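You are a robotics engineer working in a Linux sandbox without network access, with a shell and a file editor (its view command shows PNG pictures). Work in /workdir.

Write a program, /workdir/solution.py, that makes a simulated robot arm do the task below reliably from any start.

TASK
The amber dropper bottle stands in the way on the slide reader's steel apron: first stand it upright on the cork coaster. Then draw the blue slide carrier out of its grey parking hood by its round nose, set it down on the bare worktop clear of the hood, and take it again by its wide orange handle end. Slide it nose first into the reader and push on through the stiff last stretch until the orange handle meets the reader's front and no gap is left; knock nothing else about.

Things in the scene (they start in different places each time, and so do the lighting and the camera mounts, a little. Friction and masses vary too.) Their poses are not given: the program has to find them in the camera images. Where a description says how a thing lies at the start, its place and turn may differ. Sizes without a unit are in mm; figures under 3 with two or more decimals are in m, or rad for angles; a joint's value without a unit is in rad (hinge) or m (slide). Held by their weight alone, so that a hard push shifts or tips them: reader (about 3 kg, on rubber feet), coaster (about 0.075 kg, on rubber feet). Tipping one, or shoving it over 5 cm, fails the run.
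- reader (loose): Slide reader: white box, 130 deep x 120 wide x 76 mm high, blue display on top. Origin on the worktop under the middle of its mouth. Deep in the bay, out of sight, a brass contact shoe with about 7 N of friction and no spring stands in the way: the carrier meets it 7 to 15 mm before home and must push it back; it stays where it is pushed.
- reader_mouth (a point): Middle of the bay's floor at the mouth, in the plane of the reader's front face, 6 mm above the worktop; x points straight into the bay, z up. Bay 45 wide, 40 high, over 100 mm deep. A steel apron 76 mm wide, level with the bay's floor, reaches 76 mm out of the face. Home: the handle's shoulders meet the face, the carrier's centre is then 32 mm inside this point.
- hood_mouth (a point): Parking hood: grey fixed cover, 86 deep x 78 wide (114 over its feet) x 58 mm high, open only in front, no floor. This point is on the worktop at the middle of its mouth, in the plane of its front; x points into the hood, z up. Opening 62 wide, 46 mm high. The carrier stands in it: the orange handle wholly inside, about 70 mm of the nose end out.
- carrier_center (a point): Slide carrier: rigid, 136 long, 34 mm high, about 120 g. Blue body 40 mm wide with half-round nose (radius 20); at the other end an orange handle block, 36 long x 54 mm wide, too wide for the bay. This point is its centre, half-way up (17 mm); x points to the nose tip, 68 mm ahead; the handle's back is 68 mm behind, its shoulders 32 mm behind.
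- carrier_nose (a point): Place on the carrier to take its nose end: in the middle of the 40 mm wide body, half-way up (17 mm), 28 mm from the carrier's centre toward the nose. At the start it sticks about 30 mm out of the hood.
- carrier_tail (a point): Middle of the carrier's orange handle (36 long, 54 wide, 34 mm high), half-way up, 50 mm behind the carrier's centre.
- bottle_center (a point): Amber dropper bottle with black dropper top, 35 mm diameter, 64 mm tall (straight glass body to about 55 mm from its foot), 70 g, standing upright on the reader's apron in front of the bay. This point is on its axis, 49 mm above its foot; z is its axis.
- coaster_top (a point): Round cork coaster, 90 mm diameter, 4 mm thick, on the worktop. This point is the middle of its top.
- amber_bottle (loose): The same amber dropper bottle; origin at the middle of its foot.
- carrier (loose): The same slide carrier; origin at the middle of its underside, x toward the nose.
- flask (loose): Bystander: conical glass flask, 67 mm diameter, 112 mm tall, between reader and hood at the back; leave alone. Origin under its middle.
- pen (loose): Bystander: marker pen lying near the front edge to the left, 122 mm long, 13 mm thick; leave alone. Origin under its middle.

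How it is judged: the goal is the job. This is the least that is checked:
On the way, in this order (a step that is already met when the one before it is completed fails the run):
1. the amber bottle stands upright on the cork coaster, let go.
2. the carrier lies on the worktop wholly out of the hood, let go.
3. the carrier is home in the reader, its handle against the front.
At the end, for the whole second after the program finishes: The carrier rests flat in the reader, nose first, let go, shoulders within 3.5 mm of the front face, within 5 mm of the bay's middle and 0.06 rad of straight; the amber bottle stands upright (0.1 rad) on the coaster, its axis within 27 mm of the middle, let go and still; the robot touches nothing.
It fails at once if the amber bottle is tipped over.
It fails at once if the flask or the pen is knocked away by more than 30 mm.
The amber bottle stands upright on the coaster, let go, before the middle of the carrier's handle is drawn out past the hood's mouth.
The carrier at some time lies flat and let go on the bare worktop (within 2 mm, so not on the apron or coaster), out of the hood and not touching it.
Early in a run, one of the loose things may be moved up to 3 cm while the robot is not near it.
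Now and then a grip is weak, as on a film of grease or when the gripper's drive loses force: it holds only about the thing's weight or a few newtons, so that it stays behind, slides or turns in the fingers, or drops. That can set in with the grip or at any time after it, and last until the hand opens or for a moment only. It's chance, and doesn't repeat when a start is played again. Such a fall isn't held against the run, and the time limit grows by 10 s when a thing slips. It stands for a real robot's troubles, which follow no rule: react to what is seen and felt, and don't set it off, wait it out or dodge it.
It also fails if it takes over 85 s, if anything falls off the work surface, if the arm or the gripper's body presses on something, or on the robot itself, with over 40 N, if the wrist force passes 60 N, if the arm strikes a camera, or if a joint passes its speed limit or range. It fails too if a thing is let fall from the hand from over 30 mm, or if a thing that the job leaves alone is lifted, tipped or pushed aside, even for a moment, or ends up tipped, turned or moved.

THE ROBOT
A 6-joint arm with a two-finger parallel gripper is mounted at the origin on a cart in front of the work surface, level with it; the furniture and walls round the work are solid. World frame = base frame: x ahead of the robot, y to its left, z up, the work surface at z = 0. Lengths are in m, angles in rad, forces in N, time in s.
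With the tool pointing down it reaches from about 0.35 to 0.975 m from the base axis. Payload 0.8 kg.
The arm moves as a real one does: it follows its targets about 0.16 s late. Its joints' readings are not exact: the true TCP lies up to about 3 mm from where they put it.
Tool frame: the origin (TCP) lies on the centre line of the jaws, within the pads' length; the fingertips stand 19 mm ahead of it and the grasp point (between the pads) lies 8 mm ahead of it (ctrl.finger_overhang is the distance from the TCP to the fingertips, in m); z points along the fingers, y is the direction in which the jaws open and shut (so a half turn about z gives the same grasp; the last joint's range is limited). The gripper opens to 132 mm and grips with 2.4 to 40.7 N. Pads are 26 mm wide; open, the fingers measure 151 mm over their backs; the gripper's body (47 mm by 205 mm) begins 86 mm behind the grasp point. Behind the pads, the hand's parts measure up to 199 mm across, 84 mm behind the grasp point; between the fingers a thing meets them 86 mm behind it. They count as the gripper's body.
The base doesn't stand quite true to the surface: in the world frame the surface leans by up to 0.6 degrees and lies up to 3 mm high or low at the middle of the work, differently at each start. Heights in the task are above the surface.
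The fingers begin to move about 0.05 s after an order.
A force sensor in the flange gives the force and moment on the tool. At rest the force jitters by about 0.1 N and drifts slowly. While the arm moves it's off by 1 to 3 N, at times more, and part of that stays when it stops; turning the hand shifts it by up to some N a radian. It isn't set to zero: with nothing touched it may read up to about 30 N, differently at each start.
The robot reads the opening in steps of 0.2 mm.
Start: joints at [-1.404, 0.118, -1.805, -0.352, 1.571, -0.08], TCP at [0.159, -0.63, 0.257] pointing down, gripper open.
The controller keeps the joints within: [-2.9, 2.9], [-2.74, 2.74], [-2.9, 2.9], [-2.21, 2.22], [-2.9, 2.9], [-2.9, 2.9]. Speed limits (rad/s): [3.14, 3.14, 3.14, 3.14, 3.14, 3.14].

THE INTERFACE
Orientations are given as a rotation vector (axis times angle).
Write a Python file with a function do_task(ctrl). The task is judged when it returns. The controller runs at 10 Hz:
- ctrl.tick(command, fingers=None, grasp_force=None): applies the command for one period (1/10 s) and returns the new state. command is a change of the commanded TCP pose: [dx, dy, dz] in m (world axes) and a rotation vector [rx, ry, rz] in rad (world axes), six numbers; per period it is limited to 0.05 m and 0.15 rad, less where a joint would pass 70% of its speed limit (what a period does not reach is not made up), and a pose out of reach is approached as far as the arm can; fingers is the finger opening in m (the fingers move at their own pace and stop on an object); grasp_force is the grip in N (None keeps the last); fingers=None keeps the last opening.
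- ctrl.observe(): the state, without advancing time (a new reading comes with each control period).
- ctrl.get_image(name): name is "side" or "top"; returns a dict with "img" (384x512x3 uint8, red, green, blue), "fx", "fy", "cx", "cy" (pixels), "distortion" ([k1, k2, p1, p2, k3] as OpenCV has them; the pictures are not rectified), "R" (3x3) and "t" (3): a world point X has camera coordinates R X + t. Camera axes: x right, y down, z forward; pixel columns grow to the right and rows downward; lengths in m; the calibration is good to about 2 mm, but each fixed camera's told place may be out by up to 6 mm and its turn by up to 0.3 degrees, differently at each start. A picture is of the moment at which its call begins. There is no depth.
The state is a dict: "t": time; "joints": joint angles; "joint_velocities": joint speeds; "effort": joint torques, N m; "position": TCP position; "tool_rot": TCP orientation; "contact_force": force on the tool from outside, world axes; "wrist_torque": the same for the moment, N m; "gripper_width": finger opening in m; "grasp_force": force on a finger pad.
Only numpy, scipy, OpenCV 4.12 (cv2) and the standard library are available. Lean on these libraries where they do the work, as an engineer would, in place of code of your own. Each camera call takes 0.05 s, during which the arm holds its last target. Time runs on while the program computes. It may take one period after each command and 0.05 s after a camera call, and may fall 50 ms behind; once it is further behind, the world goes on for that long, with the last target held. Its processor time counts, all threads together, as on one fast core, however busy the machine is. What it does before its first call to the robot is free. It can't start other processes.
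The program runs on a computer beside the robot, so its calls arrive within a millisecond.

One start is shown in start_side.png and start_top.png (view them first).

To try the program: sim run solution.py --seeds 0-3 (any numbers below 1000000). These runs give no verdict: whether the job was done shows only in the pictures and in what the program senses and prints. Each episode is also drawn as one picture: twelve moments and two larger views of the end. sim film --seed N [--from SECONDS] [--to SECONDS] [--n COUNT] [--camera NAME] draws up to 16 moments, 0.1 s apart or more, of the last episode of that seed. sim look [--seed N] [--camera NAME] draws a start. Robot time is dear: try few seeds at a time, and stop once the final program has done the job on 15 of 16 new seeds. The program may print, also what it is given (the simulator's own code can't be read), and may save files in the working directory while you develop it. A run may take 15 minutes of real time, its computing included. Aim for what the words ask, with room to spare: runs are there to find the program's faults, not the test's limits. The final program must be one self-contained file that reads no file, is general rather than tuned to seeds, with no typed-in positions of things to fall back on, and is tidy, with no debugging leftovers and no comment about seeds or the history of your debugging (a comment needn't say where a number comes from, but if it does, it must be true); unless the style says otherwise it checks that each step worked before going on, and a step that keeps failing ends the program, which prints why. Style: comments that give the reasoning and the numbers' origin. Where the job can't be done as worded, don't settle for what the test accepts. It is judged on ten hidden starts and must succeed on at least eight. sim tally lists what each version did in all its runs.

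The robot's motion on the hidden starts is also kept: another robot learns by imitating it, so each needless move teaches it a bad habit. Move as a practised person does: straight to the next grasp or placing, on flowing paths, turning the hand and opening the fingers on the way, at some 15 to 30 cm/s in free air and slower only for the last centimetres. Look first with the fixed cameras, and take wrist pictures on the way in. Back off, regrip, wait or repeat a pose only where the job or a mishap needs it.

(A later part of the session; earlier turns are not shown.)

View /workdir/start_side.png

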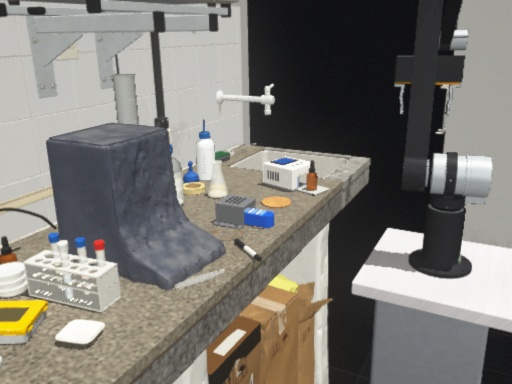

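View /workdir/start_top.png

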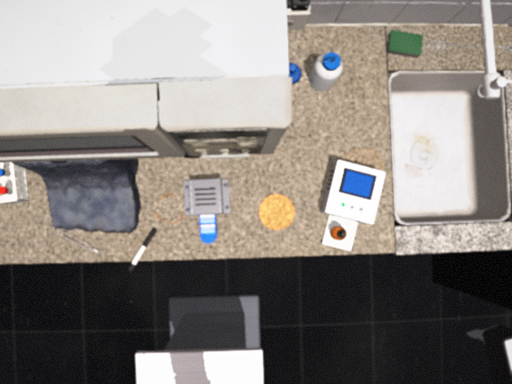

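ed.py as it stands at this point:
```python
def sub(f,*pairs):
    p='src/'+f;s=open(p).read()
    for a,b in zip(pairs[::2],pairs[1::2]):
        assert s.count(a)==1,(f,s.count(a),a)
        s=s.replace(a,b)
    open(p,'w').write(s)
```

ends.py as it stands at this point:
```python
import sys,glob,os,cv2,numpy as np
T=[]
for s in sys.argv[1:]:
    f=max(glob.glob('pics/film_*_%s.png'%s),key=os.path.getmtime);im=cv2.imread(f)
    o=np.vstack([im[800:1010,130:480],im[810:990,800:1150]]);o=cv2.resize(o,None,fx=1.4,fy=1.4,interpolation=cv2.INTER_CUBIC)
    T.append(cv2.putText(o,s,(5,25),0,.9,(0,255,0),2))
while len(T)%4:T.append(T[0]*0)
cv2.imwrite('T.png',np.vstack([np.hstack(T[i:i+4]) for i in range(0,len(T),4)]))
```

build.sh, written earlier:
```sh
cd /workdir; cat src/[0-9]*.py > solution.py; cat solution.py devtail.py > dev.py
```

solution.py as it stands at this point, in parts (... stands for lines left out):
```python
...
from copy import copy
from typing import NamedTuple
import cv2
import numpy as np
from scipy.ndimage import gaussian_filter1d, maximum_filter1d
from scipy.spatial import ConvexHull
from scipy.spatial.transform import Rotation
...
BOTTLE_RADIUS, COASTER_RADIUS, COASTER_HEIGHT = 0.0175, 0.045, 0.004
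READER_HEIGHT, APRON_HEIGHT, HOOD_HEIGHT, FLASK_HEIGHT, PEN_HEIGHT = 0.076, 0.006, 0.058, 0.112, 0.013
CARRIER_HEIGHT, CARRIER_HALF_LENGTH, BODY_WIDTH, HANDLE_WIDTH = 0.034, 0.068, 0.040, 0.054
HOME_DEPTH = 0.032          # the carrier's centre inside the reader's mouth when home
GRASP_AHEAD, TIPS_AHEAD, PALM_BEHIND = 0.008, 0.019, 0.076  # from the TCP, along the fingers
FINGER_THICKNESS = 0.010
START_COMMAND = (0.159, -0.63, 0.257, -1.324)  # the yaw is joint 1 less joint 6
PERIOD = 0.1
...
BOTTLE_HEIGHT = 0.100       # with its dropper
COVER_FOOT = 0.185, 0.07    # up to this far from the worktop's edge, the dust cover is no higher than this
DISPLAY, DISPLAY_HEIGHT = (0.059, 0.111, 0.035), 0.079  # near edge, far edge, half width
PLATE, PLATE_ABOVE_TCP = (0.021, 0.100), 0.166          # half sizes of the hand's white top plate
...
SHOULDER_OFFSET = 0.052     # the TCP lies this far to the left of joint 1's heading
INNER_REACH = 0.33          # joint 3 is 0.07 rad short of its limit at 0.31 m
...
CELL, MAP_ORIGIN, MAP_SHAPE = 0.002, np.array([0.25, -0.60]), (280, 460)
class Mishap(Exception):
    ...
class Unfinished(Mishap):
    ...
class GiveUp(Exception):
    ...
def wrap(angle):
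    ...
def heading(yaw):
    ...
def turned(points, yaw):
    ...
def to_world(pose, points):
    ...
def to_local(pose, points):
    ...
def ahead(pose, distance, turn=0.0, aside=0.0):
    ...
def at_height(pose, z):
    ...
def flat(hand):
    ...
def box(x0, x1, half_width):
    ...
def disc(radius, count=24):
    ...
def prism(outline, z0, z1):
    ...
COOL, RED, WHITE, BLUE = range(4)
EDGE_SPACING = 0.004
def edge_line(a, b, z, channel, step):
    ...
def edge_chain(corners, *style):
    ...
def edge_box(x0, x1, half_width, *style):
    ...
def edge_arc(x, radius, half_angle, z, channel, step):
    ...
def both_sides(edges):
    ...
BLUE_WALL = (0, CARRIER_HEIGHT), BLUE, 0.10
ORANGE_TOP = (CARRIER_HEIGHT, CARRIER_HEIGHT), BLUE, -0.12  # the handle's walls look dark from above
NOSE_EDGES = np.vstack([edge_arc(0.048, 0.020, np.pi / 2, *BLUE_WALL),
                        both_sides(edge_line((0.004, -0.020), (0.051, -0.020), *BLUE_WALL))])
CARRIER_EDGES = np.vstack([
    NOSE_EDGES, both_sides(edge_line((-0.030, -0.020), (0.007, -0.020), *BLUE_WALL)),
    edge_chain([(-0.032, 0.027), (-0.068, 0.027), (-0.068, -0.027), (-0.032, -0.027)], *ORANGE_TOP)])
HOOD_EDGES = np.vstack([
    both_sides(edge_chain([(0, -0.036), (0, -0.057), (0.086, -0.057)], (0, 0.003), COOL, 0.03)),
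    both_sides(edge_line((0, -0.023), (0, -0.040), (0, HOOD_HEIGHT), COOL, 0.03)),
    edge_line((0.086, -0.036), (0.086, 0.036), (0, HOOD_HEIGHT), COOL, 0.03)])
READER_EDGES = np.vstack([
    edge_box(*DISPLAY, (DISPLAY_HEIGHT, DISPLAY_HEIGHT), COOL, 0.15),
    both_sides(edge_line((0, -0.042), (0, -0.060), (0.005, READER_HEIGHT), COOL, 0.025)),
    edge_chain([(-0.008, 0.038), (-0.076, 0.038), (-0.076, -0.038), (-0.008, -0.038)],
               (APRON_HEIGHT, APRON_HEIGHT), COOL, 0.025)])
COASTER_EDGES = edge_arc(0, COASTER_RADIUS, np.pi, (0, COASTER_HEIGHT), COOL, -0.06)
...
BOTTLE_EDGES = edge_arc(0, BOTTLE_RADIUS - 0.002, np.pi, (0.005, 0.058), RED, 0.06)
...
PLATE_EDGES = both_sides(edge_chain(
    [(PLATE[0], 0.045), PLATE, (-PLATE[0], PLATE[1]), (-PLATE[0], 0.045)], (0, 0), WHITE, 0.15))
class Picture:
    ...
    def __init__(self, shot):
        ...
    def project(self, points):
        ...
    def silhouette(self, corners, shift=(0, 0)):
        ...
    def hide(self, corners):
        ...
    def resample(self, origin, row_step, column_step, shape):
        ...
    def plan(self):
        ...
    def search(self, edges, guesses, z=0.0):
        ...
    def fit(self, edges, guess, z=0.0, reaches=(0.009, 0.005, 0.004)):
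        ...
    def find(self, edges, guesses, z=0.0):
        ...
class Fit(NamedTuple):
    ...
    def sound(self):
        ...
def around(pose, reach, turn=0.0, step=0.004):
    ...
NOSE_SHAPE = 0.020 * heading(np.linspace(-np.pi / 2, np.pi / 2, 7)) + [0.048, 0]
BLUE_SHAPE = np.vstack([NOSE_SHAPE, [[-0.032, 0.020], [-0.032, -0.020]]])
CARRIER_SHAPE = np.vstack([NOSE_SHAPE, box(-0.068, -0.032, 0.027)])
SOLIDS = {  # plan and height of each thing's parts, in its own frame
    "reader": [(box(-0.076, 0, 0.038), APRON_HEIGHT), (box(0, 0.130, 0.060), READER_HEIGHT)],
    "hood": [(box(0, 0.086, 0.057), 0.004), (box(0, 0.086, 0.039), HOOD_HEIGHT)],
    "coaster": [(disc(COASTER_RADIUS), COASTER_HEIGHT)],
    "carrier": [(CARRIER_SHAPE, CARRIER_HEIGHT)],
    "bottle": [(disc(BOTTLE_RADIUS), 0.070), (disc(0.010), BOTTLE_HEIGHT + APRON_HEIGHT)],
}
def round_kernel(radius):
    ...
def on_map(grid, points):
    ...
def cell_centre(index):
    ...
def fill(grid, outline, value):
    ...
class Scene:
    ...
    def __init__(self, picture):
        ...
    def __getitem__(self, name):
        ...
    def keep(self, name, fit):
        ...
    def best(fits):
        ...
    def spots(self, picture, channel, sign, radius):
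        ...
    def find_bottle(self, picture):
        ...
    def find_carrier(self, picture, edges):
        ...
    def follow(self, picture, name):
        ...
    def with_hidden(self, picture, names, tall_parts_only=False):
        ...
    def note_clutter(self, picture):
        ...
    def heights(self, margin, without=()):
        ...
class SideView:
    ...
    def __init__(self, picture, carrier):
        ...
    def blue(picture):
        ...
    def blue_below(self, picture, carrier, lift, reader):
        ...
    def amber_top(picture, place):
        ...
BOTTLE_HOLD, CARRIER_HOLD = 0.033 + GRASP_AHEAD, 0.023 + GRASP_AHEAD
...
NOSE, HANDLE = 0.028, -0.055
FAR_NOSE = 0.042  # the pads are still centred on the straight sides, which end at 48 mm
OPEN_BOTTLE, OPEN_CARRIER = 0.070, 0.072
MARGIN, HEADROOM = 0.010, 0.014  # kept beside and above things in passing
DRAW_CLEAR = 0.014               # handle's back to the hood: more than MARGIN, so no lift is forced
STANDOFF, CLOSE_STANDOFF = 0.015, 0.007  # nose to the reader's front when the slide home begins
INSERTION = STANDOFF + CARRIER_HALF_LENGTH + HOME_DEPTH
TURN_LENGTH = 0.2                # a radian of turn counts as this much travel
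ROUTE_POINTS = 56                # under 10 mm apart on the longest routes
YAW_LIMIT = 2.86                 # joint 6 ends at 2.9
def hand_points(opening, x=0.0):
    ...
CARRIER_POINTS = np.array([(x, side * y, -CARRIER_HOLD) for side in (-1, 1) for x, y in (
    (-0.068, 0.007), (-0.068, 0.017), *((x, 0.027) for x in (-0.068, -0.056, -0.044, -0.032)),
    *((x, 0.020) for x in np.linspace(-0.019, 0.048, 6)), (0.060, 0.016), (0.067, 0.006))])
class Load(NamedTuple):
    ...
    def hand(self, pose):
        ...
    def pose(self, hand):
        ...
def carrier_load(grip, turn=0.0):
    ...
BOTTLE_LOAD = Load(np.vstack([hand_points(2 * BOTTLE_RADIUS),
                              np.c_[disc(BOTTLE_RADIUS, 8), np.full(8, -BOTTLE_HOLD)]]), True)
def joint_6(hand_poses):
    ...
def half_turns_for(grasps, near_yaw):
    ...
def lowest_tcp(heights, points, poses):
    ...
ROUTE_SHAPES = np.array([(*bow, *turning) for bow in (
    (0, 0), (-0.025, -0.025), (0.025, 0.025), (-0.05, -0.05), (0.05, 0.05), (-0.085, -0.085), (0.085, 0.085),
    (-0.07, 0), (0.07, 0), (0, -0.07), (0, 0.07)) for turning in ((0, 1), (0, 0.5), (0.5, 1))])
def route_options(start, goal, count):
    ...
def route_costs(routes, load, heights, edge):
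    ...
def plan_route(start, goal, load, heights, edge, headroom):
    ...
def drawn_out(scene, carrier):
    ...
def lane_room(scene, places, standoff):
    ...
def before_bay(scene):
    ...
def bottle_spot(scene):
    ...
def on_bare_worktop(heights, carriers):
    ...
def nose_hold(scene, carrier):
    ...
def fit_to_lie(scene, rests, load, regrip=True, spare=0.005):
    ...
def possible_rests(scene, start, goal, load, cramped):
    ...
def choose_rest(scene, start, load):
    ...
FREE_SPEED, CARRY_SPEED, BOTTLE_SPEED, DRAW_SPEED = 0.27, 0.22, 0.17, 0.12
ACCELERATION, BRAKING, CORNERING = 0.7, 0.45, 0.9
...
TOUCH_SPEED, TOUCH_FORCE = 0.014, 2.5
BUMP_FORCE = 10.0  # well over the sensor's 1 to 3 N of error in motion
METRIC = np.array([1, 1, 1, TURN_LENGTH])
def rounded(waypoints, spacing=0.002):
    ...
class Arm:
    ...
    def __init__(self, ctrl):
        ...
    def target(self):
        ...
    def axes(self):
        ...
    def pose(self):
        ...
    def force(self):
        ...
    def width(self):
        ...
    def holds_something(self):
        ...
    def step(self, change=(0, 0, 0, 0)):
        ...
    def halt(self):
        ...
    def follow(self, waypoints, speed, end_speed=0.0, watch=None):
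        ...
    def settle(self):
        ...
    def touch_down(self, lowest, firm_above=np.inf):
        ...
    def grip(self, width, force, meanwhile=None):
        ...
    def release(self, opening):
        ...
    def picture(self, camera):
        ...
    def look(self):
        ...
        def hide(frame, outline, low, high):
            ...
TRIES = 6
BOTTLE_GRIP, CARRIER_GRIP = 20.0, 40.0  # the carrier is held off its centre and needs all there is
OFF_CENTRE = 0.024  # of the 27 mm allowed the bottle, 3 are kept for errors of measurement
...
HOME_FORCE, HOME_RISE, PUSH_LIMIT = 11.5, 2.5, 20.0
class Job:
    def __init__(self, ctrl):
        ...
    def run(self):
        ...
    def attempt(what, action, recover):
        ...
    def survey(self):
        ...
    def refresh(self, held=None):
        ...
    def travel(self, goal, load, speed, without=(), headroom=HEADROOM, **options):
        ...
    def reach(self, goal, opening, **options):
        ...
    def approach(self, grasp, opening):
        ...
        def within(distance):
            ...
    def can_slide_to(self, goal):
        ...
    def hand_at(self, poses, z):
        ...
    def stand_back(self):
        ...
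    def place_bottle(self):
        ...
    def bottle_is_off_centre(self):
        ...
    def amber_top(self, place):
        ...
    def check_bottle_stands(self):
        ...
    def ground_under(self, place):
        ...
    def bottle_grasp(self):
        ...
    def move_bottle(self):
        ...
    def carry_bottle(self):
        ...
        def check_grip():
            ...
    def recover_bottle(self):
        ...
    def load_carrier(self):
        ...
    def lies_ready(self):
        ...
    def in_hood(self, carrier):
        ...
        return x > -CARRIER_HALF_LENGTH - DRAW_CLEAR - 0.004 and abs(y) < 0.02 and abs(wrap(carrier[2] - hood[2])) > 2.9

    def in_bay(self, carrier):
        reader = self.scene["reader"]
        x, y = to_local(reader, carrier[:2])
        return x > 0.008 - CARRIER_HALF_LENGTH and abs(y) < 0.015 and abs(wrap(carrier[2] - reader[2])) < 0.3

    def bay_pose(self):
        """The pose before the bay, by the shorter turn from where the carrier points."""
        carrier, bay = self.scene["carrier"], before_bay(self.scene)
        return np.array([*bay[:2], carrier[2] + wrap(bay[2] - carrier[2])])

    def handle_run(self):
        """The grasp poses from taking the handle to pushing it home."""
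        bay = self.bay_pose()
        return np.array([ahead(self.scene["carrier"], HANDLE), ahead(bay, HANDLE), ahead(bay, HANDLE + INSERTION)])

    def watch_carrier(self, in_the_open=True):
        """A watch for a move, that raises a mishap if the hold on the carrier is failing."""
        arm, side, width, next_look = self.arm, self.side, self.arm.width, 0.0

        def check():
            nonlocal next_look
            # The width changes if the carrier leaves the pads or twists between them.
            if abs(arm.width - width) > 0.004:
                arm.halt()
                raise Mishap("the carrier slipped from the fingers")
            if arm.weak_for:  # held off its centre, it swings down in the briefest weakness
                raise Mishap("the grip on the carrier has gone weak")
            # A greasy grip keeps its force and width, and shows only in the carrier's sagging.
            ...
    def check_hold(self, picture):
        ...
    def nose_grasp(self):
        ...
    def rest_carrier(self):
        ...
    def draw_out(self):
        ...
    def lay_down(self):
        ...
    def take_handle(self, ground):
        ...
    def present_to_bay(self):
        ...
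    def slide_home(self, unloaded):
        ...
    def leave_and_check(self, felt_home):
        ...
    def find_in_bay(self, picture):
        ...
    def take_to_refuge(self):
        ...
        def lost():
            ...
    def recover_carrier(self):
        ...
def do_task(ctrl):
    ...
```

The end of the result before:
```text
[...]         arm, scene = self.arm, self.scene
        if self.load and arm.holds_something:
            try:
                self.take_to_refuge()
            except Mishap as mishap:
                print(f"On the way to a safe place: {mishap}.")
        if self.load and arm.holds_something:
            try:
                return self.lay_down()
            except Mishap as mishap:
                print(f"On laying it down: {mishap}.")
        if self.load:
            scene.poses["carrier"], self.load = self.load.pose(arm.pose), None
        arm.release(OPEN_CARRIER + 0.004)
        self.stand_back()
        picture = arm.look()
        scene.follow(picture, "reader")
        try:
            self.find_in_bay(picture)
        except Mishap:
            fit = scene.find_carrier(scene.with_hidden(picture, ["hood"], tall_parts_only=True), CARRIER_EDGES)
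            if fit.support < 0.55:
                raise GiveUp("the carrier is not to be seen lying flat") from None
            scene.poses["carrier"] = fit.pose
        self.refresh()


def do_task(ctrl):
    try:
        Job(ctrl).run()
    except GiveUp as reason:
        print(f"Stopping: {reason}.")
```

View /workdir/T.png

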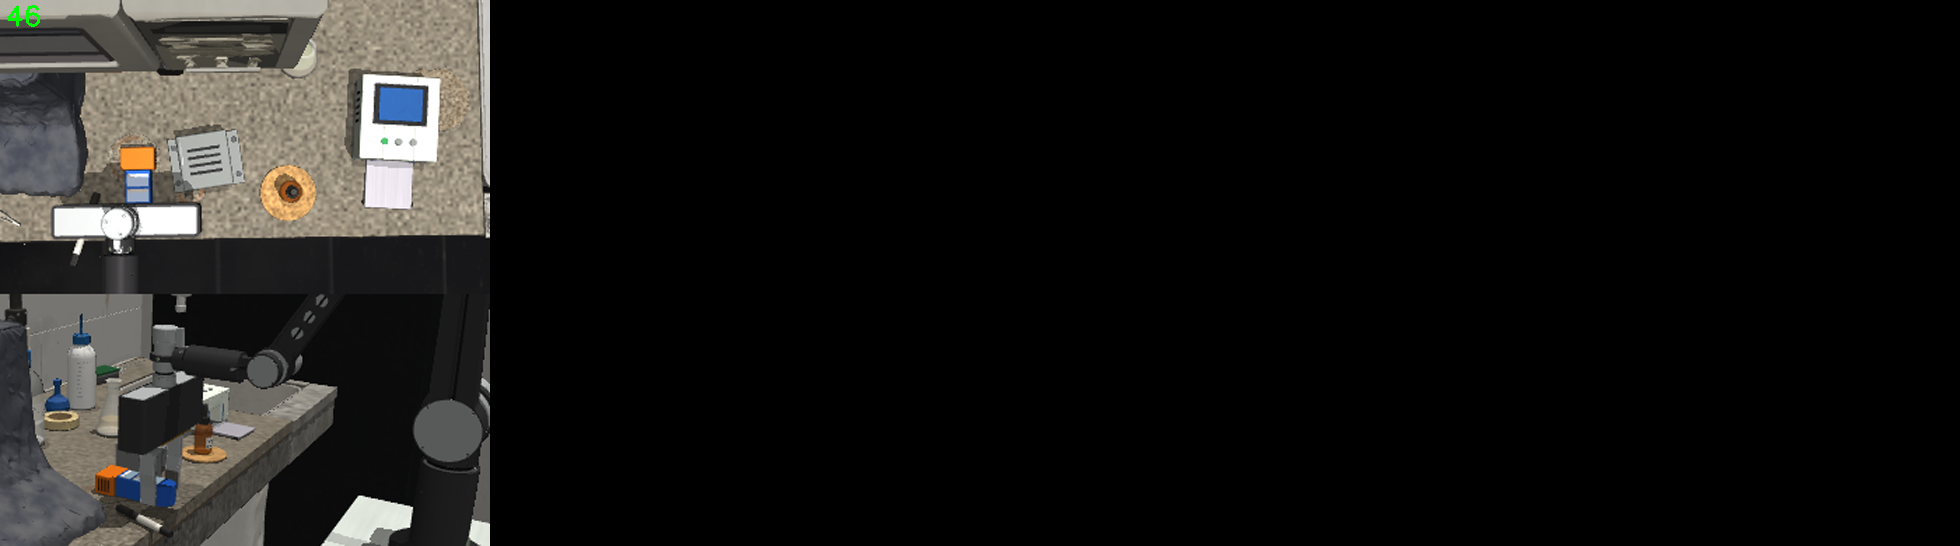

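```bash
cd /workdir && cat devtail.py; cat rp.py; cat pz.py; cat tm.py; ls -t | head -30
```

```text


# ---------------- development logging only
import pickle as _p, time as _t, sys as _s, traceback as _tb, builtins as _b
_do=do_task
class _C:
    def __init__(s,c): s.c=c;s.log=[];s.ims=[];s.ev=[];s.arm=None;s.spoof=False;s.names=[];s.n=0;s.on=None;s.k=0
    def observe(s): return s.c.observe()
    def tick(s,cmd,f=None,g=None):
        f2,loose=HOOK(s,f); st=s.c.tick(cmd,f2,g); st=dict(st,grasp_force=g,gripper_width=s.w) if loose else st; fr=_s._getframe(1);arm=fr.f_locals['self'];s.arm=arm;n=[]
        while fr and fr.f_code.co_name!='attempt': n.append(fr.f_code.co_name);fr=fr.f_back
        s.names=n
        s.log.append((arm.command+np.array([*cmd[:3],cmd[5]]),arm.offset.copy(),st,'/'.join(n[:0:-1]),f));return st
    def get_image(s,n):
        st=s.c.observe();im=s.c.get_image(n);s.ims.append((n,st,im));return im
PLAN=[]
def HOOK(s,f):
    # PLAN entries: (function on the stack, ticks into it, ticks loose)
    if s.on is not None and (f!=0 or s.on<=0): s.on=None;s.k+=1;s.n=0
    if s.on is None and s.k<len(PLAN) and f==0 and PLAN[s.k][0] in s.names:
        s.n+=1
        if s.n>=PLAN[s.k][1]: s.on=PLAN[s.k][2];s.w=s.log[-1][2]['gripper_width'];print('EMULATE',PLAN[s.k])
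    if s.on is None: return f,False
    s.on-=1;return s.w+.0015,True
def do_task(ctrl):
    c=_C(ctrl)
    def print_(*a): _b.print('%.1f'%ctrl.observe()['t'],*a)
    globals()['print']=print_
    def tr(cls,name,fmt):
        o=getattr(cls,name)
        def w(*a,**k):
            r=o(*a,**k);c.ev.append((c.log[-1][2]['t'] if c.log else 0,name+' '+fmt(a,r)));return r
        setattr(cls,name,w)
    R=lambda x:str(np.round(np.array(x,float)*1e3,1))
    tr(Picture,'fit',lambda a,r:'%s %s d%s sup %.2f seen %.2f'%([k for k,v in globals().items() if v is a[1]],R(r.pose),R(r.pose-a[2]),r.support,r.seen))
    tr(Job,'amber_top',lambda a,r:'%s z %s'%(r and R(r),R(a[0].arm.pose[2])))
    tr(Job,'check_hold',lambda a,r:R([a[0].load.grip,a[0].load.aside]))
    tr(Arm,'touch_down',lambda a,r:str(r and R(r)))
    tr(SideView,'blue_below',lambda a,r:'%d/%.0f'%(r,a[3]*1e3))
    tr(SideView,'__init__',lambda a,r:str(a[0].shift))
    def save():
        _p.dump((c.log,c.ims,c.ev),open("data/last.pkl","wb"))
    try:_do(c)
    except BaseException:save();_b.print(_tb.format_exc())
    _b.print('hold',[e[1][11:] for e in c.ev if e[1].startswith('check_hold')],'land',[e[1][11:] for e in c.ev if e[1].startswith('touch')],'offset',R(c.arm.offset))
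    _b.print('blue',[e[1][9:] for e in c.ev if e[1].startswith('__init')],' '.join(e[1][11:] for e in c.ev if e[1].startswith('blue')),'| amber',' '.join(e[1][10:].replace(' z ','@') for e in c.ev if e[1].startswith('amber')))
    L=c.log;held=[(round(b[2]['t'],1),round(b[2]['grasp_force'],1)) for a,b in zip(L,L[1:]) if b[4]==0 and 'grip' not in b[3] and b[2]['grasp_force']<15]
    _b.print('weak',held[:12],'stalls',[(round(b[2]['t'],1),round(b[2]['t']-a[2]['t'],2)) for a,b in zip(L,L[1:]) if b[2]['t']-a[2]['t']>.16])
    c.get_image('top');c.get_image('side')
    tag='%04d'%(abs(hash(c.ims[0][2]['t'].round(5).tobytes().hex()) if 0 else int(c.ims[0][2]['t'][0]*1e6))%10000)
    _b.print('log',tag);_p.dump((c.log,c.ims,c.ev),open('data/r%s.pkl'%tag,'wb'))
# replay a logged run through the current program, without the simulator, drawing the map at given times
import pickle,sys,numpy as np,cv2
import solution as S
log,ims,ev=pickle.load(open('data/r%s.pkl'%sys.argv[1],'rb'));times=[float(a) for a in sys.argv[2:]]
class End(Exception):pass
T=[]
class C:
    i=0;j=0;st=ims[0][1]
    def observe(s):return s.st
    def tick(s,*a):
        if s.i>=len(log):raise End
        s.st=log[s.i][2];s.i+=1
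        if times and s.st['t']>times[0]:
            times.pop(0);sc=job.scene
            h=sc.heights(0);o=cv2.applyColorMap((h*2200).clip(0,255).astype(np.uint8),cv2.COLORMAP_JET)
            top=[i for i in ims[:s.j] if i[0]=='top'][-1][2];p=S.Picture(top);p.channels=top['img'][...,::-1].astype(np.float32)
            pl=p.plan()[0].astype(np.uint8)
            T.append(np.vstack([cv2.resize(x[30:230,30:400][::-1,::-1],None,fx=2,fy=2) for x in (pl,o)]))
            if not times:raise End
        return s.st
    def get_image(s,n):
        while ims[s.j][0]!=n:s.j+=1
        s.j+=1;return ims[s.j-1][2]
job=S.Job(C())
try:job.run()
except End:pass
cv2.imwrite('T.png',np.hstack(T))
import pickle,sys,cv2,numpy as np
from solution import *
T=[]
for t in sys.argv[1:]:
    log,ims,ev=pickle.load(open('data/r%s.pkl'%t,'rb'))
    P=lambda k:np.array([e[1] for e in ev if k in e[1]][-1].split('] [')[1].split(']')[0].split(),float)/1e3
    rd=P('READER');c=P('CARRIER');g=float([e[1] for e in ev if e[1].startswith('check_hold')][-1].split('[')[1].split()[0])/1e3
    L=[l for l in log if 'slide_home' in l[3]];f0=np.array(L[3][2]['contact_force']);h=heading(rd[2])
    print(t,'gap %.1f yaw %.0f'%((HOME_DEPTH-to_local(rd,c[:2])[0])*1e3,wrap(c[2]-rd[2])*1e3),' '.join('%.1f:%.1f'%((HOME_DEPTH-to_local(rd,np.array(l[2]['position'][:2])+l[1][:2])[0]+g)*1e3,-(np.array(l[2]['contact_force'])-f0)[:2]@h) for l in L[-10:]))
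    p=Picture(ims[-2][2]);p.channels=ims[-2][2]['img'][...,::-1].astype(np.float32)
    u=np.array([*h,0]);v=np.array([h[1],-h[0],0])
    o=p.resample(np.array([*rd[:2],.04])+.03*u-.05*v,-u*.00025,v*.00025,(400,400))[0].astype(np.uint8)
    cv2.line(o,(0,120),(40,120),(0,0,255));cv2.line(o,(0,264),(80,264),(0,0,255));T.append(o)
cv2.imwrite('T.png',np.hstack(T))
import pickle,numpy as np,copy,time
from solution import *
S,st,l=pickle.load(open('data/args.pkl','rb'));print(choose_rest(S,st,l))
SS=[Scene(Picture(d['top'])) for d in pickle.load(open('data/cal.pkl','rb'))]
def dm(S):
    c=S['coaster'][:2];x,y=to_local(S['hood'],c);a=np.hypot(max(-.07-x,x-.086,0),max(abs(y)-.057,0))
    x,y=to_local(S['reader'],c);return a,np.hypot(max(-.076-x,x-.13,0),max(abs(y)-(.038 if x<0 else .06),0)),np.linalg.norm((S['hood']-S['reader'])[:2])
m=np.min([dm(S) for S in SS],0)-[.01,.01,0];print(m);rng=np.random.default_rng(0);N=[]
while len(N)<1500:
    a,b,c=(SS[i] for i in rng.integers(0,148,3));S=copy(a);S.poses=dict(a.poses,hood=b['hood'],carrier=b['carrier'],coaster=c['coaster']+np.r_[rng.normal(0,.01,2),0])
    if (dm(S)<m).any() or on_map(S.heights(.045,SOLIDS),S['coaster'][:2])>.05:continue
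    S.poses['bottle']=np.r_[bottle_spot(S),0];c=S['carrier'].copy();c[2]%=2*np.pi;st=drawn_out(S,c);g=before_bay(S);l=carrier_load(NOSE,-np.pi)
    n=len(possible_rests(S,st,g,l,False));t=time.process_time();N.append((n,len(possible_rests(S,st,g,l,True)) if n<5 else 999,time.process_time()-t))
N.sort();print([n[:2] for n in N[:30]],max(n[2] for n in N))
T.png
pics
dev.py
solution.py
tm.py
data
tr.py
ty.py
tn.py
tx.py
T2.png
devtail.py
src
tp.py
ends.py
tl.py
pz.py
ts.py
tc3.py
tc2.py
tc.py
iv.py
emu.py
ed.py
rp.py
tg3.py
tg2.py
tg.py
g.py
jt.py
```

```bash
cd /workdir && sim run dev.py --seeds 46 | grep -v drawn | cut -c1-300
```

```text
seed 46: ran (27.3 s)
  peaks (forces smoothed over 0.04 s; joint_speed as a share of its limit): {'wrist_N': 6.43, 'joint_speed': 0.28}
  printed:
    12.9 Trying to load the carrier into the reader: the carrier doesn't lie clear on the worktop.
    15.5 Trying to load the carrier into the reader: the carrier doesn't lie clear on the worktop.
    18.0 Trying to load the carrier into the reader: the carrier doesn't lie clear on the worktop.
    20.7 Trying to load the carrier into the reader: the carrier doesn't lie clear on the worktop.
    23.3 Trying to load the carrier into the reader: the carrier doesn't lie clear on the worktop.
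    25.9 Trying to load the carrier into the reader: the carrier doesn't lie clear on the worktop.
    25.9 Stopping: could not load the carrier into the reader in 6 tries.
    hold ['[28.3  0.2]', '[28.4  1.5]', '[46.   0.6]', '[41.   0.6]', '[42.9  0.4]', '[43.1  0.4]', '[41.1  0.2]'] land ['44.9', '30.8', '30.3', '29.7', '29.0', '28.3', '27.7'] offset [  1.3  -5.7   0.  -11.1]
    blue ['[-2  1]'] 0/13 0/14 | amber 57.0@47.9 71.0@61.8 71.0@61.6 70.0@60.5 55.0@61.6
    weak [] stalls []
    log 5846
1 run
```

```bash
cd /workdir && cat > tq.py <<'E'
import pickle,sys,numpy as np,cv2
import solution as S
from solution import *
log,ims,ev=pickle.load(open('data/r%s.pkl'%sys.argv[1],'rb'))
class End(Exception):pass
class C:
    i=0;j=0;st=ims[0][1]
    def observe(s):return s.st
    def tick(s,*a):
        if s.i>=len(log):raise End
        s.st=log[s.i][2];s.i+=1;return s.st
    def get_image(s,n):
        while ims[s.j][0]!=n:s.j+=1
        s.j+=1;return ims[s.j-1][2]
o=S.Job.lies_ready
def lr(self):
    c,h=self.scene['carrier'],self.scene.heights(.002,without=['carrier'])
    print('%.1f'%self.arm.state['t'],c.round(3),self.rest,on_bare_worktop(h,c),lowest_tcp(h,hand_points(OPEN_CARRIER,HANDLE),c),joint_6(self.handle_run()),half_turns_for(self.handle_run(),0),self.scene.edge)
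    return o(self)
S.Job.lies_ready=lr
try:S.Job(C()).run()
except (End,GiveUp):pass
E
python3 tq.py 5846; python3 rp.py 5846 9 13.2
```

View /workdir/T.png

```text
7.0 [ 0.467 -0.067 -3.007] None False 0.077 [ 2.79461327 -0.79919748 -0.65960266] 0.0 0.378
12.8 [ 0.471  0.044 -3.171] [ 0.471       0.045      -3.14159265] True 0.023 [ 3.15226045 -0.79473369 -0.65573861] None 0.378
Trying to load the carrier into the reader: the carrier doesn't lie clear on the worktop.
12.8 [ 0.471  0.044 -3.171] [ 0.471       0.045      -3.14159265] True 0.023 [ 3.15226045 -0.79473369 -0.65573861] None 0.378
15.4 [ 0.464  0.046 -3.155] [ 0.461       0.045      -3.14159265] True 0.023 [ 3.14319207 -0.79445328 -0.65550441] None 0.378
Trying to load the carrier into the reader: the carrier doesn't lie clear on the worktop.
15.4 [ 0.464  0.046 -3.155] [ 0.461       0.045      -3.14159265] True 0.023 [ 3.14319207 -0.79445328 -0.65550441] None 0.378
17.9 [ 0.464  0.046 -3.156] [ 0.461       0.045      -3.14159265] True 0.023 [ 3.14390021 -0.79469796 -0.65571222] None 0.378
Trying to load the carrier into the reader: the carrier doesn't lie clear on the worktop.
17.9 [ 0.464  0.046 -3.156] [ 0.461       0.045      -3.14159265] True 0.023 [ 3.14390021 -0.79469796 -0.65571222] None 0.378
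20.6 [ 0.465  0.046 -3.158] [ 0.461       0.045      -3.14159265] True 0.023 [ 3.14415553 -0.79420802 -0.65528612] None 0.378
Trying to load the carrier into the reader: the carrier doesn't lie clear on the worktop.
20.6 [ 0.465  0.046 -3.158] [ 0.461       0.045      -3.14159265] True 0.023 [ 3.14415553 -0.79420802 -0.65528612] None 0.378
23.2 [ 0.464  0.046 -3.16 ] [ 0.461       0.045      -3.14159265] True 0.023 [ 3.14743434 -0.79367372 -0.65482573] None 0.378
Trying to load the carrier into the reader: the carrier doesn't lie clear on the worktop.
23.2 [ 0.464  0.046 -3.16 ] [ 0.461       0.045      -3.14159265] True 0.023 [ 3.14743434 -0.79367372 -0.65482573] None 0.378
25.9 [ 0.464  0.046 -3.159] [ 0.461       0.045      -3.14159265] True 0.023 [ 3.14577913 -0.79437832 -0.65543661] None 0.378
Trying to load the carrier into the reader: the carrier doesn't lie clear on the worktop.
Trying to load the carrier into the reader: the carrier doesn't lie clear on the worktop.
```

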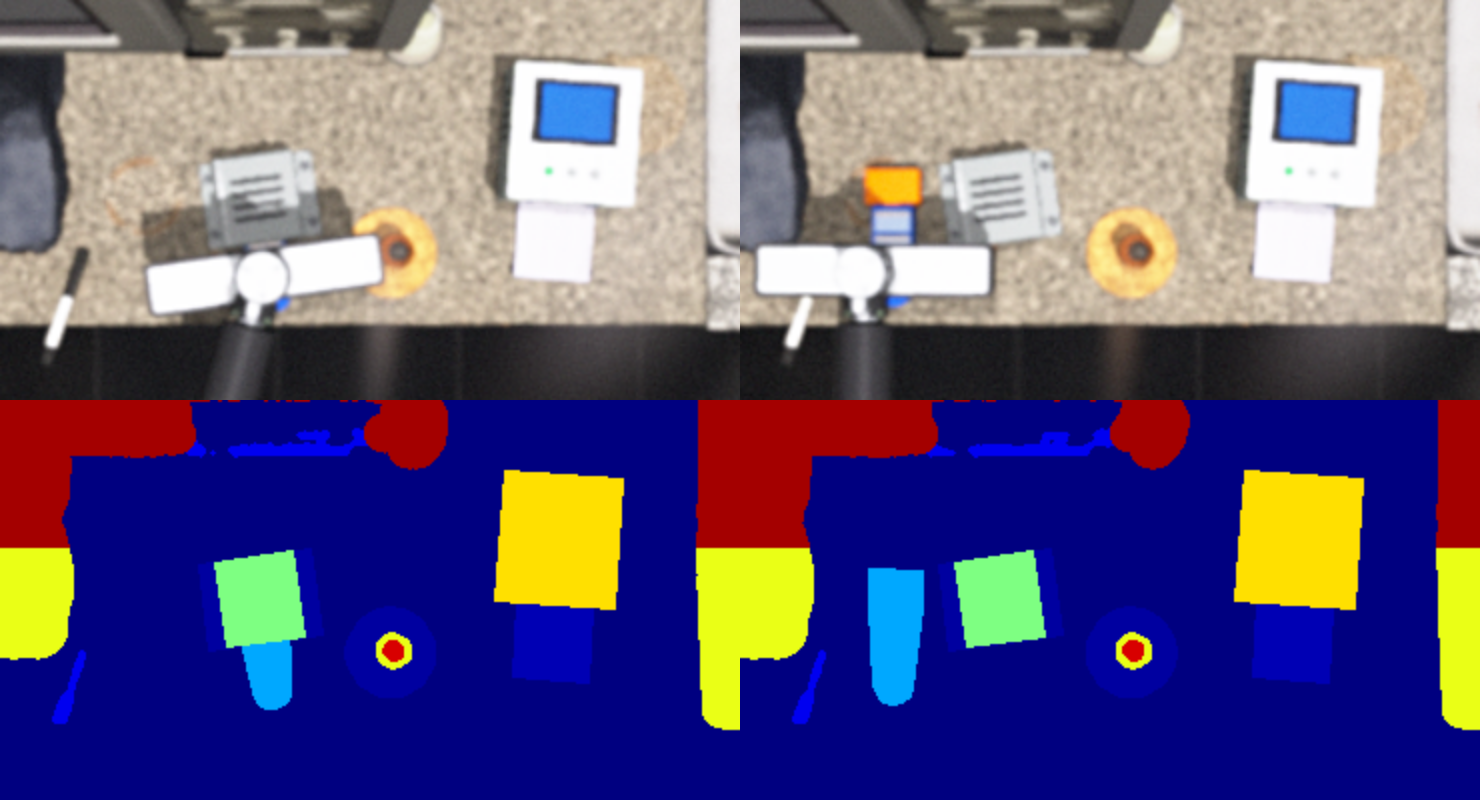

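```bash
cd /workdir && python3 - <<'E'
from ed import sub
sub('5_job.py','''    def bay_pose(self):
        """The pose before the bay, by the shorter turn from where the carrier points."""
        carrier, bay = self.scene["carrier"], before_bay(self.scene)
        return np.array([*bay[:2], carrier[2] + wrap(bay[2] - carrier[2])])

    def handle_run(self):
        """The grasp poses from taking the handle to pushing it home."""
        bay = self.bay_pose()
        return np.array([ahead(self.scene["carrier"], HANDLE), ahead(bay, HANDLE), ahead(bay, HANDLE + INSERTION)])
''','''    def handle_run(self):
        """The grasp poses from taking the handle to pushing it home: the shorter way round, if joint 6 allows."""
        carrier, bay = self.scene["carrier"], before_bay(self.scene)
        shorter, runs = wrap(bay[2] - carrier[2]), []
        for turn in (shorter, shorter - np.copysign(2 * np.pi, shorter)):
            bay[2] = carrier[2] + turn
            runs.append(np.array([ahead(carrier, HANDLE), ahead(bay, HANDLE), ahead(bay, HANDLE + INSERTION)]))
        return next((run for run in runs if half_turns_for(run, 0) is not None), runs[0])

    def bay_pose(self):
        """The carrier's pose before the bay, with the yaw that it will have turned to."""
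        return ahead(self.handle_run()[1], -HANDLE)
''')
E
sh build.sh; python3 -m pyflakes solution.py; awk 'length>120' solution.py; md5sum solution.py; sim run solution.py --seeds 46 | grep -v drawn; python3 ends.py 46; cat src/4_arm.py
```

View /workdir/T.png

```text
67c2c784a12e75fe58bf6719dd342e12  solution.py
seed 46: ran (25.45 s)
  peaks (forces smoothed over 0.04 s; joint_speed as a share of its limit): {'wrist_N': 14.81, 'joint_speed': 0.37}
  printed:
    The carrier is home (gap seen: 1.3 mm).
1 run
# ------------------------------------------------------------------ the arm

FREE_SPEED, CARRY_SPEED, BOTTLE_SPEED, DRAW_SPEED = 0.27, 0.22, 0.17, 0.12
ACCELERATION, BRAKING, CORNERING = 0.7, 0.45, 0.9
# Contact measured about 7 N a mm, and the arm runs 0.16 s late: at this speed a touch stays near 10 N.
TOUCH_SPEED, TOUCH_FORCE = 0.014, 2.5
BUMP_FORCE = 10.0  # well over the sensor's 1 to 3 N of error in motion
METRIC = np.array([1, 1, 1, TURN_LENGTH])


def rounded(waypoints, spacing=0.002):
    """The path through the waypoints, evenly sampled, its corners rounded over about 10 mm."""
    waypoints = np.asarray(waypoints)
    run = np.r_[0, np.cumsum(np.linalg.norm(np.diff(waypoints, axis=0) * METRIC, axis=1) + 1e-9)]
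    even = np.linspace(0, run[-1], int(run[-1] / spacing) + 3)
    path = np.stack([np.interp(even, run, column) for column in waypoints.T], 1)
    # Mirroring the path through its ends keeps the ends where they are.
    padded = np.pad(path, ((20, 20), (0, 0)), "reflect", reflect_type="odd")
    return gaussian_filter1d(padded, 4.5, axis=0)[20:-20]


class Arm:
    """The hand, always pointing down, steered in the top camera's frame."""

    def __init__(self, ctrl):
        self.ctrl = ctrl
        self.state = ctrl.observe()
        self.command = np.array(START_COMMAND)
        self.offset = np.zeros(4)    # the hand as the camera sees it, less the hand as the joints tell it
        self.velocity = np.zeros(4)  # of the command
        self.force_in_motion = self.force  # smoothed over the last move
        self.fingers = self.grip_force = None
        self.weak_for = 0            # periods for which the grip has been short of its force
        self.in_step = True          # no camera call has let time pass since the state was read

    @property
    def target(self):
        return self.command + self.offset

    @property
    def axes(self):
        return Rotation.from_rotvec(self.state["tool_rot"]).as_matrix()

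    @property
    def pose(self):
        axes = self.axes
        yaw = self.command[3] + wrap(np.arctan2(axes[1, 0], axes[0, 0]) - self.command[3])
        return np.array([*self.state["position"], yaw]) + self.offset

    @property
    def force(self):
        return np.array(self.state["contact_force"])

    @property
    def width(self):
        return self.state["gripper_width"]

    @property
    def holds_something(self):
        return self.fingers == 0 and self.width > 0.030

    def step(self, change=(0, 0, 0, 0)):
        self.state = self.ctrl.tick([*change[:3], 0, 0, change[3]], self.fingers, self.grip_force)
        self.command += change
        self.in_step = True
        weak = self.fingers == 0 and self.state["grasp_force"] < 0.7 * self.grip_force
        self.weak_for = self.weak_for + 1 if weak else 0
        self.velocity = np.array(change) / PERIOD

    def halt(self):
        """Stop where the hand is: the target runs ahead of it, and is taken back."""
        self.step(np.clip(self.pose - self.target, -0.028, 0.028) * [1, 1, 1, 0])
        self.velocity = np.zeros(4)

    def follow(self, waypoints, speed, end_speed=0.0, watch=None):
        """Move through the waypoints. Breaks off, still moving, and says False once watch() is true."""
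        path = rounded(waypoints)
        steps = np.diff(path, axis=0) * METRIC
        lengths = np.linalg.norm(steps, axis=1) + 1e-9
        run = np.r_[0, np.cumsum(lengths)]
        bends = np.linalg.norm(np.diff(steps / lengths[:, None], axis=0), axis=1) / lengths[1:]
        squares = np.r_[np.linalg.norm(self.velocity * METRIC) ** 2,
                        np.minimum(speed ** 2, CORNERING / (bends + 1e-6)), end_speed ** 2]
        # The fastest profile that can brake for every limit ahead and speed up from every limit behind.
        squares = np.minimum.accumulate((squares + 2 * BRAKING * run)[::-1])[::-1] - 2 * BRAKING * run
        squares = np.minimum.accumulate(squares - 2 * ACCELERATION * run) + 2 * ACCELERATION * run
        speeds = np.sqrt(np.maximum(squares, 1e-6))
        times = np.r_[0, np.cumsum(2 * lengths / (speeds[1:] + speeds[:-1]))]
        # A move may begin in a light contact, and leaving that is no bump: so the last move's
        # reading counts as unloaded too.
        unloaded = np.array([self.force, self.force_in_motion])
        for t in np.linspace(0, times[-1], int(np.ceil(times[-1] / PERIOD)) + 1)[1:]:
            self.step(np.array([np.interp(t, times, column) for column in path.T]) - self.target)
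            if np.linalg.norm(self.force - unloaded, axis=1).min() > BUMP_FORCE:
                back = -self.velocity / np.linalg.norm(self.velocity * METRIC)
                self.halt()
                self.step(0.004 * back)  # off the contact
                self.step()
                raise Mishap("the hand or its load ran into something")
            unloaded += 0.1 * (self.force - unloaded)  # the zero wanders as the hand turns
            self.force_in_motion = unloaded[1]
            if watch and watch():
                return False
        return True

    def settle(self):
        """Let the arm catch up with its target."""
        for _ in range(6):
            if np.linalg.norm((self.pose - self.target) * METRIC) < 0.0025:
                break
            self.step()

    def touch_down(self, lowest, firm_above=np.inf):
        """Lower until the load is borne, and return that height.

        In a weak grip the load yields before anything is felt: then it stops at the lowest height,
        which keeps the fingertips off the ground, and returns None. Above firm_above a light
        contact doesn't count: it is one end of a load that hangs askew, and pressing on lays it flat.
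        """
        unloaded = self.force[2]
        while self.pose[2] > lowest:
            self.step([0, 0, -TOUCH_SPEED * PERIOD * (2 if self.pose[2] > firm_above + 0.008 else 1), 0])
            if self.force[2] - unloaded > (BUMP_FORCE if self.pose[2] > firm_above else TOUCH_FORCE):
                height = self.pose[2]
                self.step([0, 0, height - self.target[2], 0])
                self.velocity = np.zeros(4)
                return height
        self.halt()
        return None

    def grip(self, width, force, meanwhile=None):
        """Close the fingers and check where they stop. Returns what meanwhile(), run as they close, does."""
        self.fingers, self.grip_force = 0.0, force
        self.step()
        result = meanwhile() if meanwhile else None
        for _ in range(12):
            before = self.width
            self.step()
            if before - self.width < 0.0005:
                break
        self.weak_for = 0
        if abs(self.width - width) > 0.004:
            raise Mishap(f"the fingers closed to {self.width * 1000:.0f} mm, not {width * 1000:.0f}")
        return result

    def release(self, opening):
        self.fingers = opening
        for _ in range(8):
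            self.step()
            if self.width > opening - 0.004:
                break

    def picture(self, camera):
        self.in_step = False
        return Picture(self.ctrl.get_image(camera))

    def look(self):
        """A top picture with the arm masked out; the hand in it renews the camera's offset."""
        in_step, hand, picture = self.in_step, self.pose, self.picture("top")
        wrist = np.array([*hand[:2], self.state["joints"][0]])

        def hide(frame, outline, low, high):
            picture.hide(prism(to_world(frame, outline), hand[2] + low, hand[2] + high))

        # The extents of wrist and forearm were read off the pictures, generously.
        hide(wrist, box(-0.15, 0.028, 0.032), PLATE_ABOVE_TCP, 0.26)
        hide(wrist, box(-0.40, -0.12, 0.075) - [0, 0.035], PLATE_ABOVE_TCP, 0.34)
        plate = np.array([*(hand[:3] - PLATE_ABOVE_TCP * self.axes[:, 2]), hand[3]])
        # The camera's told pose can be out by 13 mm at first; later only a little is left.
        reaches = (0.004, 0.004) if self.offset.any() else (0.014, 0.008, 0.004)
        fit = picture.fit(PLATE_EDGES, flat(plate), plate[2], reaches)
        if in_step and fit.support > 0.7 and fit.seen > 0.75:
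            self.offset += at_height(fit.pose - flat(plate), 0)
        hide(flat(self.pose), box(-0.015, 0.015, self.width / 2 + 0.012), -TIPS_AHEAD, PALM_BEHIND)
        hide(flat(self.pose), box(-0.026, 0.026, 0.106), PALM_BEHIND, PLATE_ABOVE_TCP)
        return picture
```

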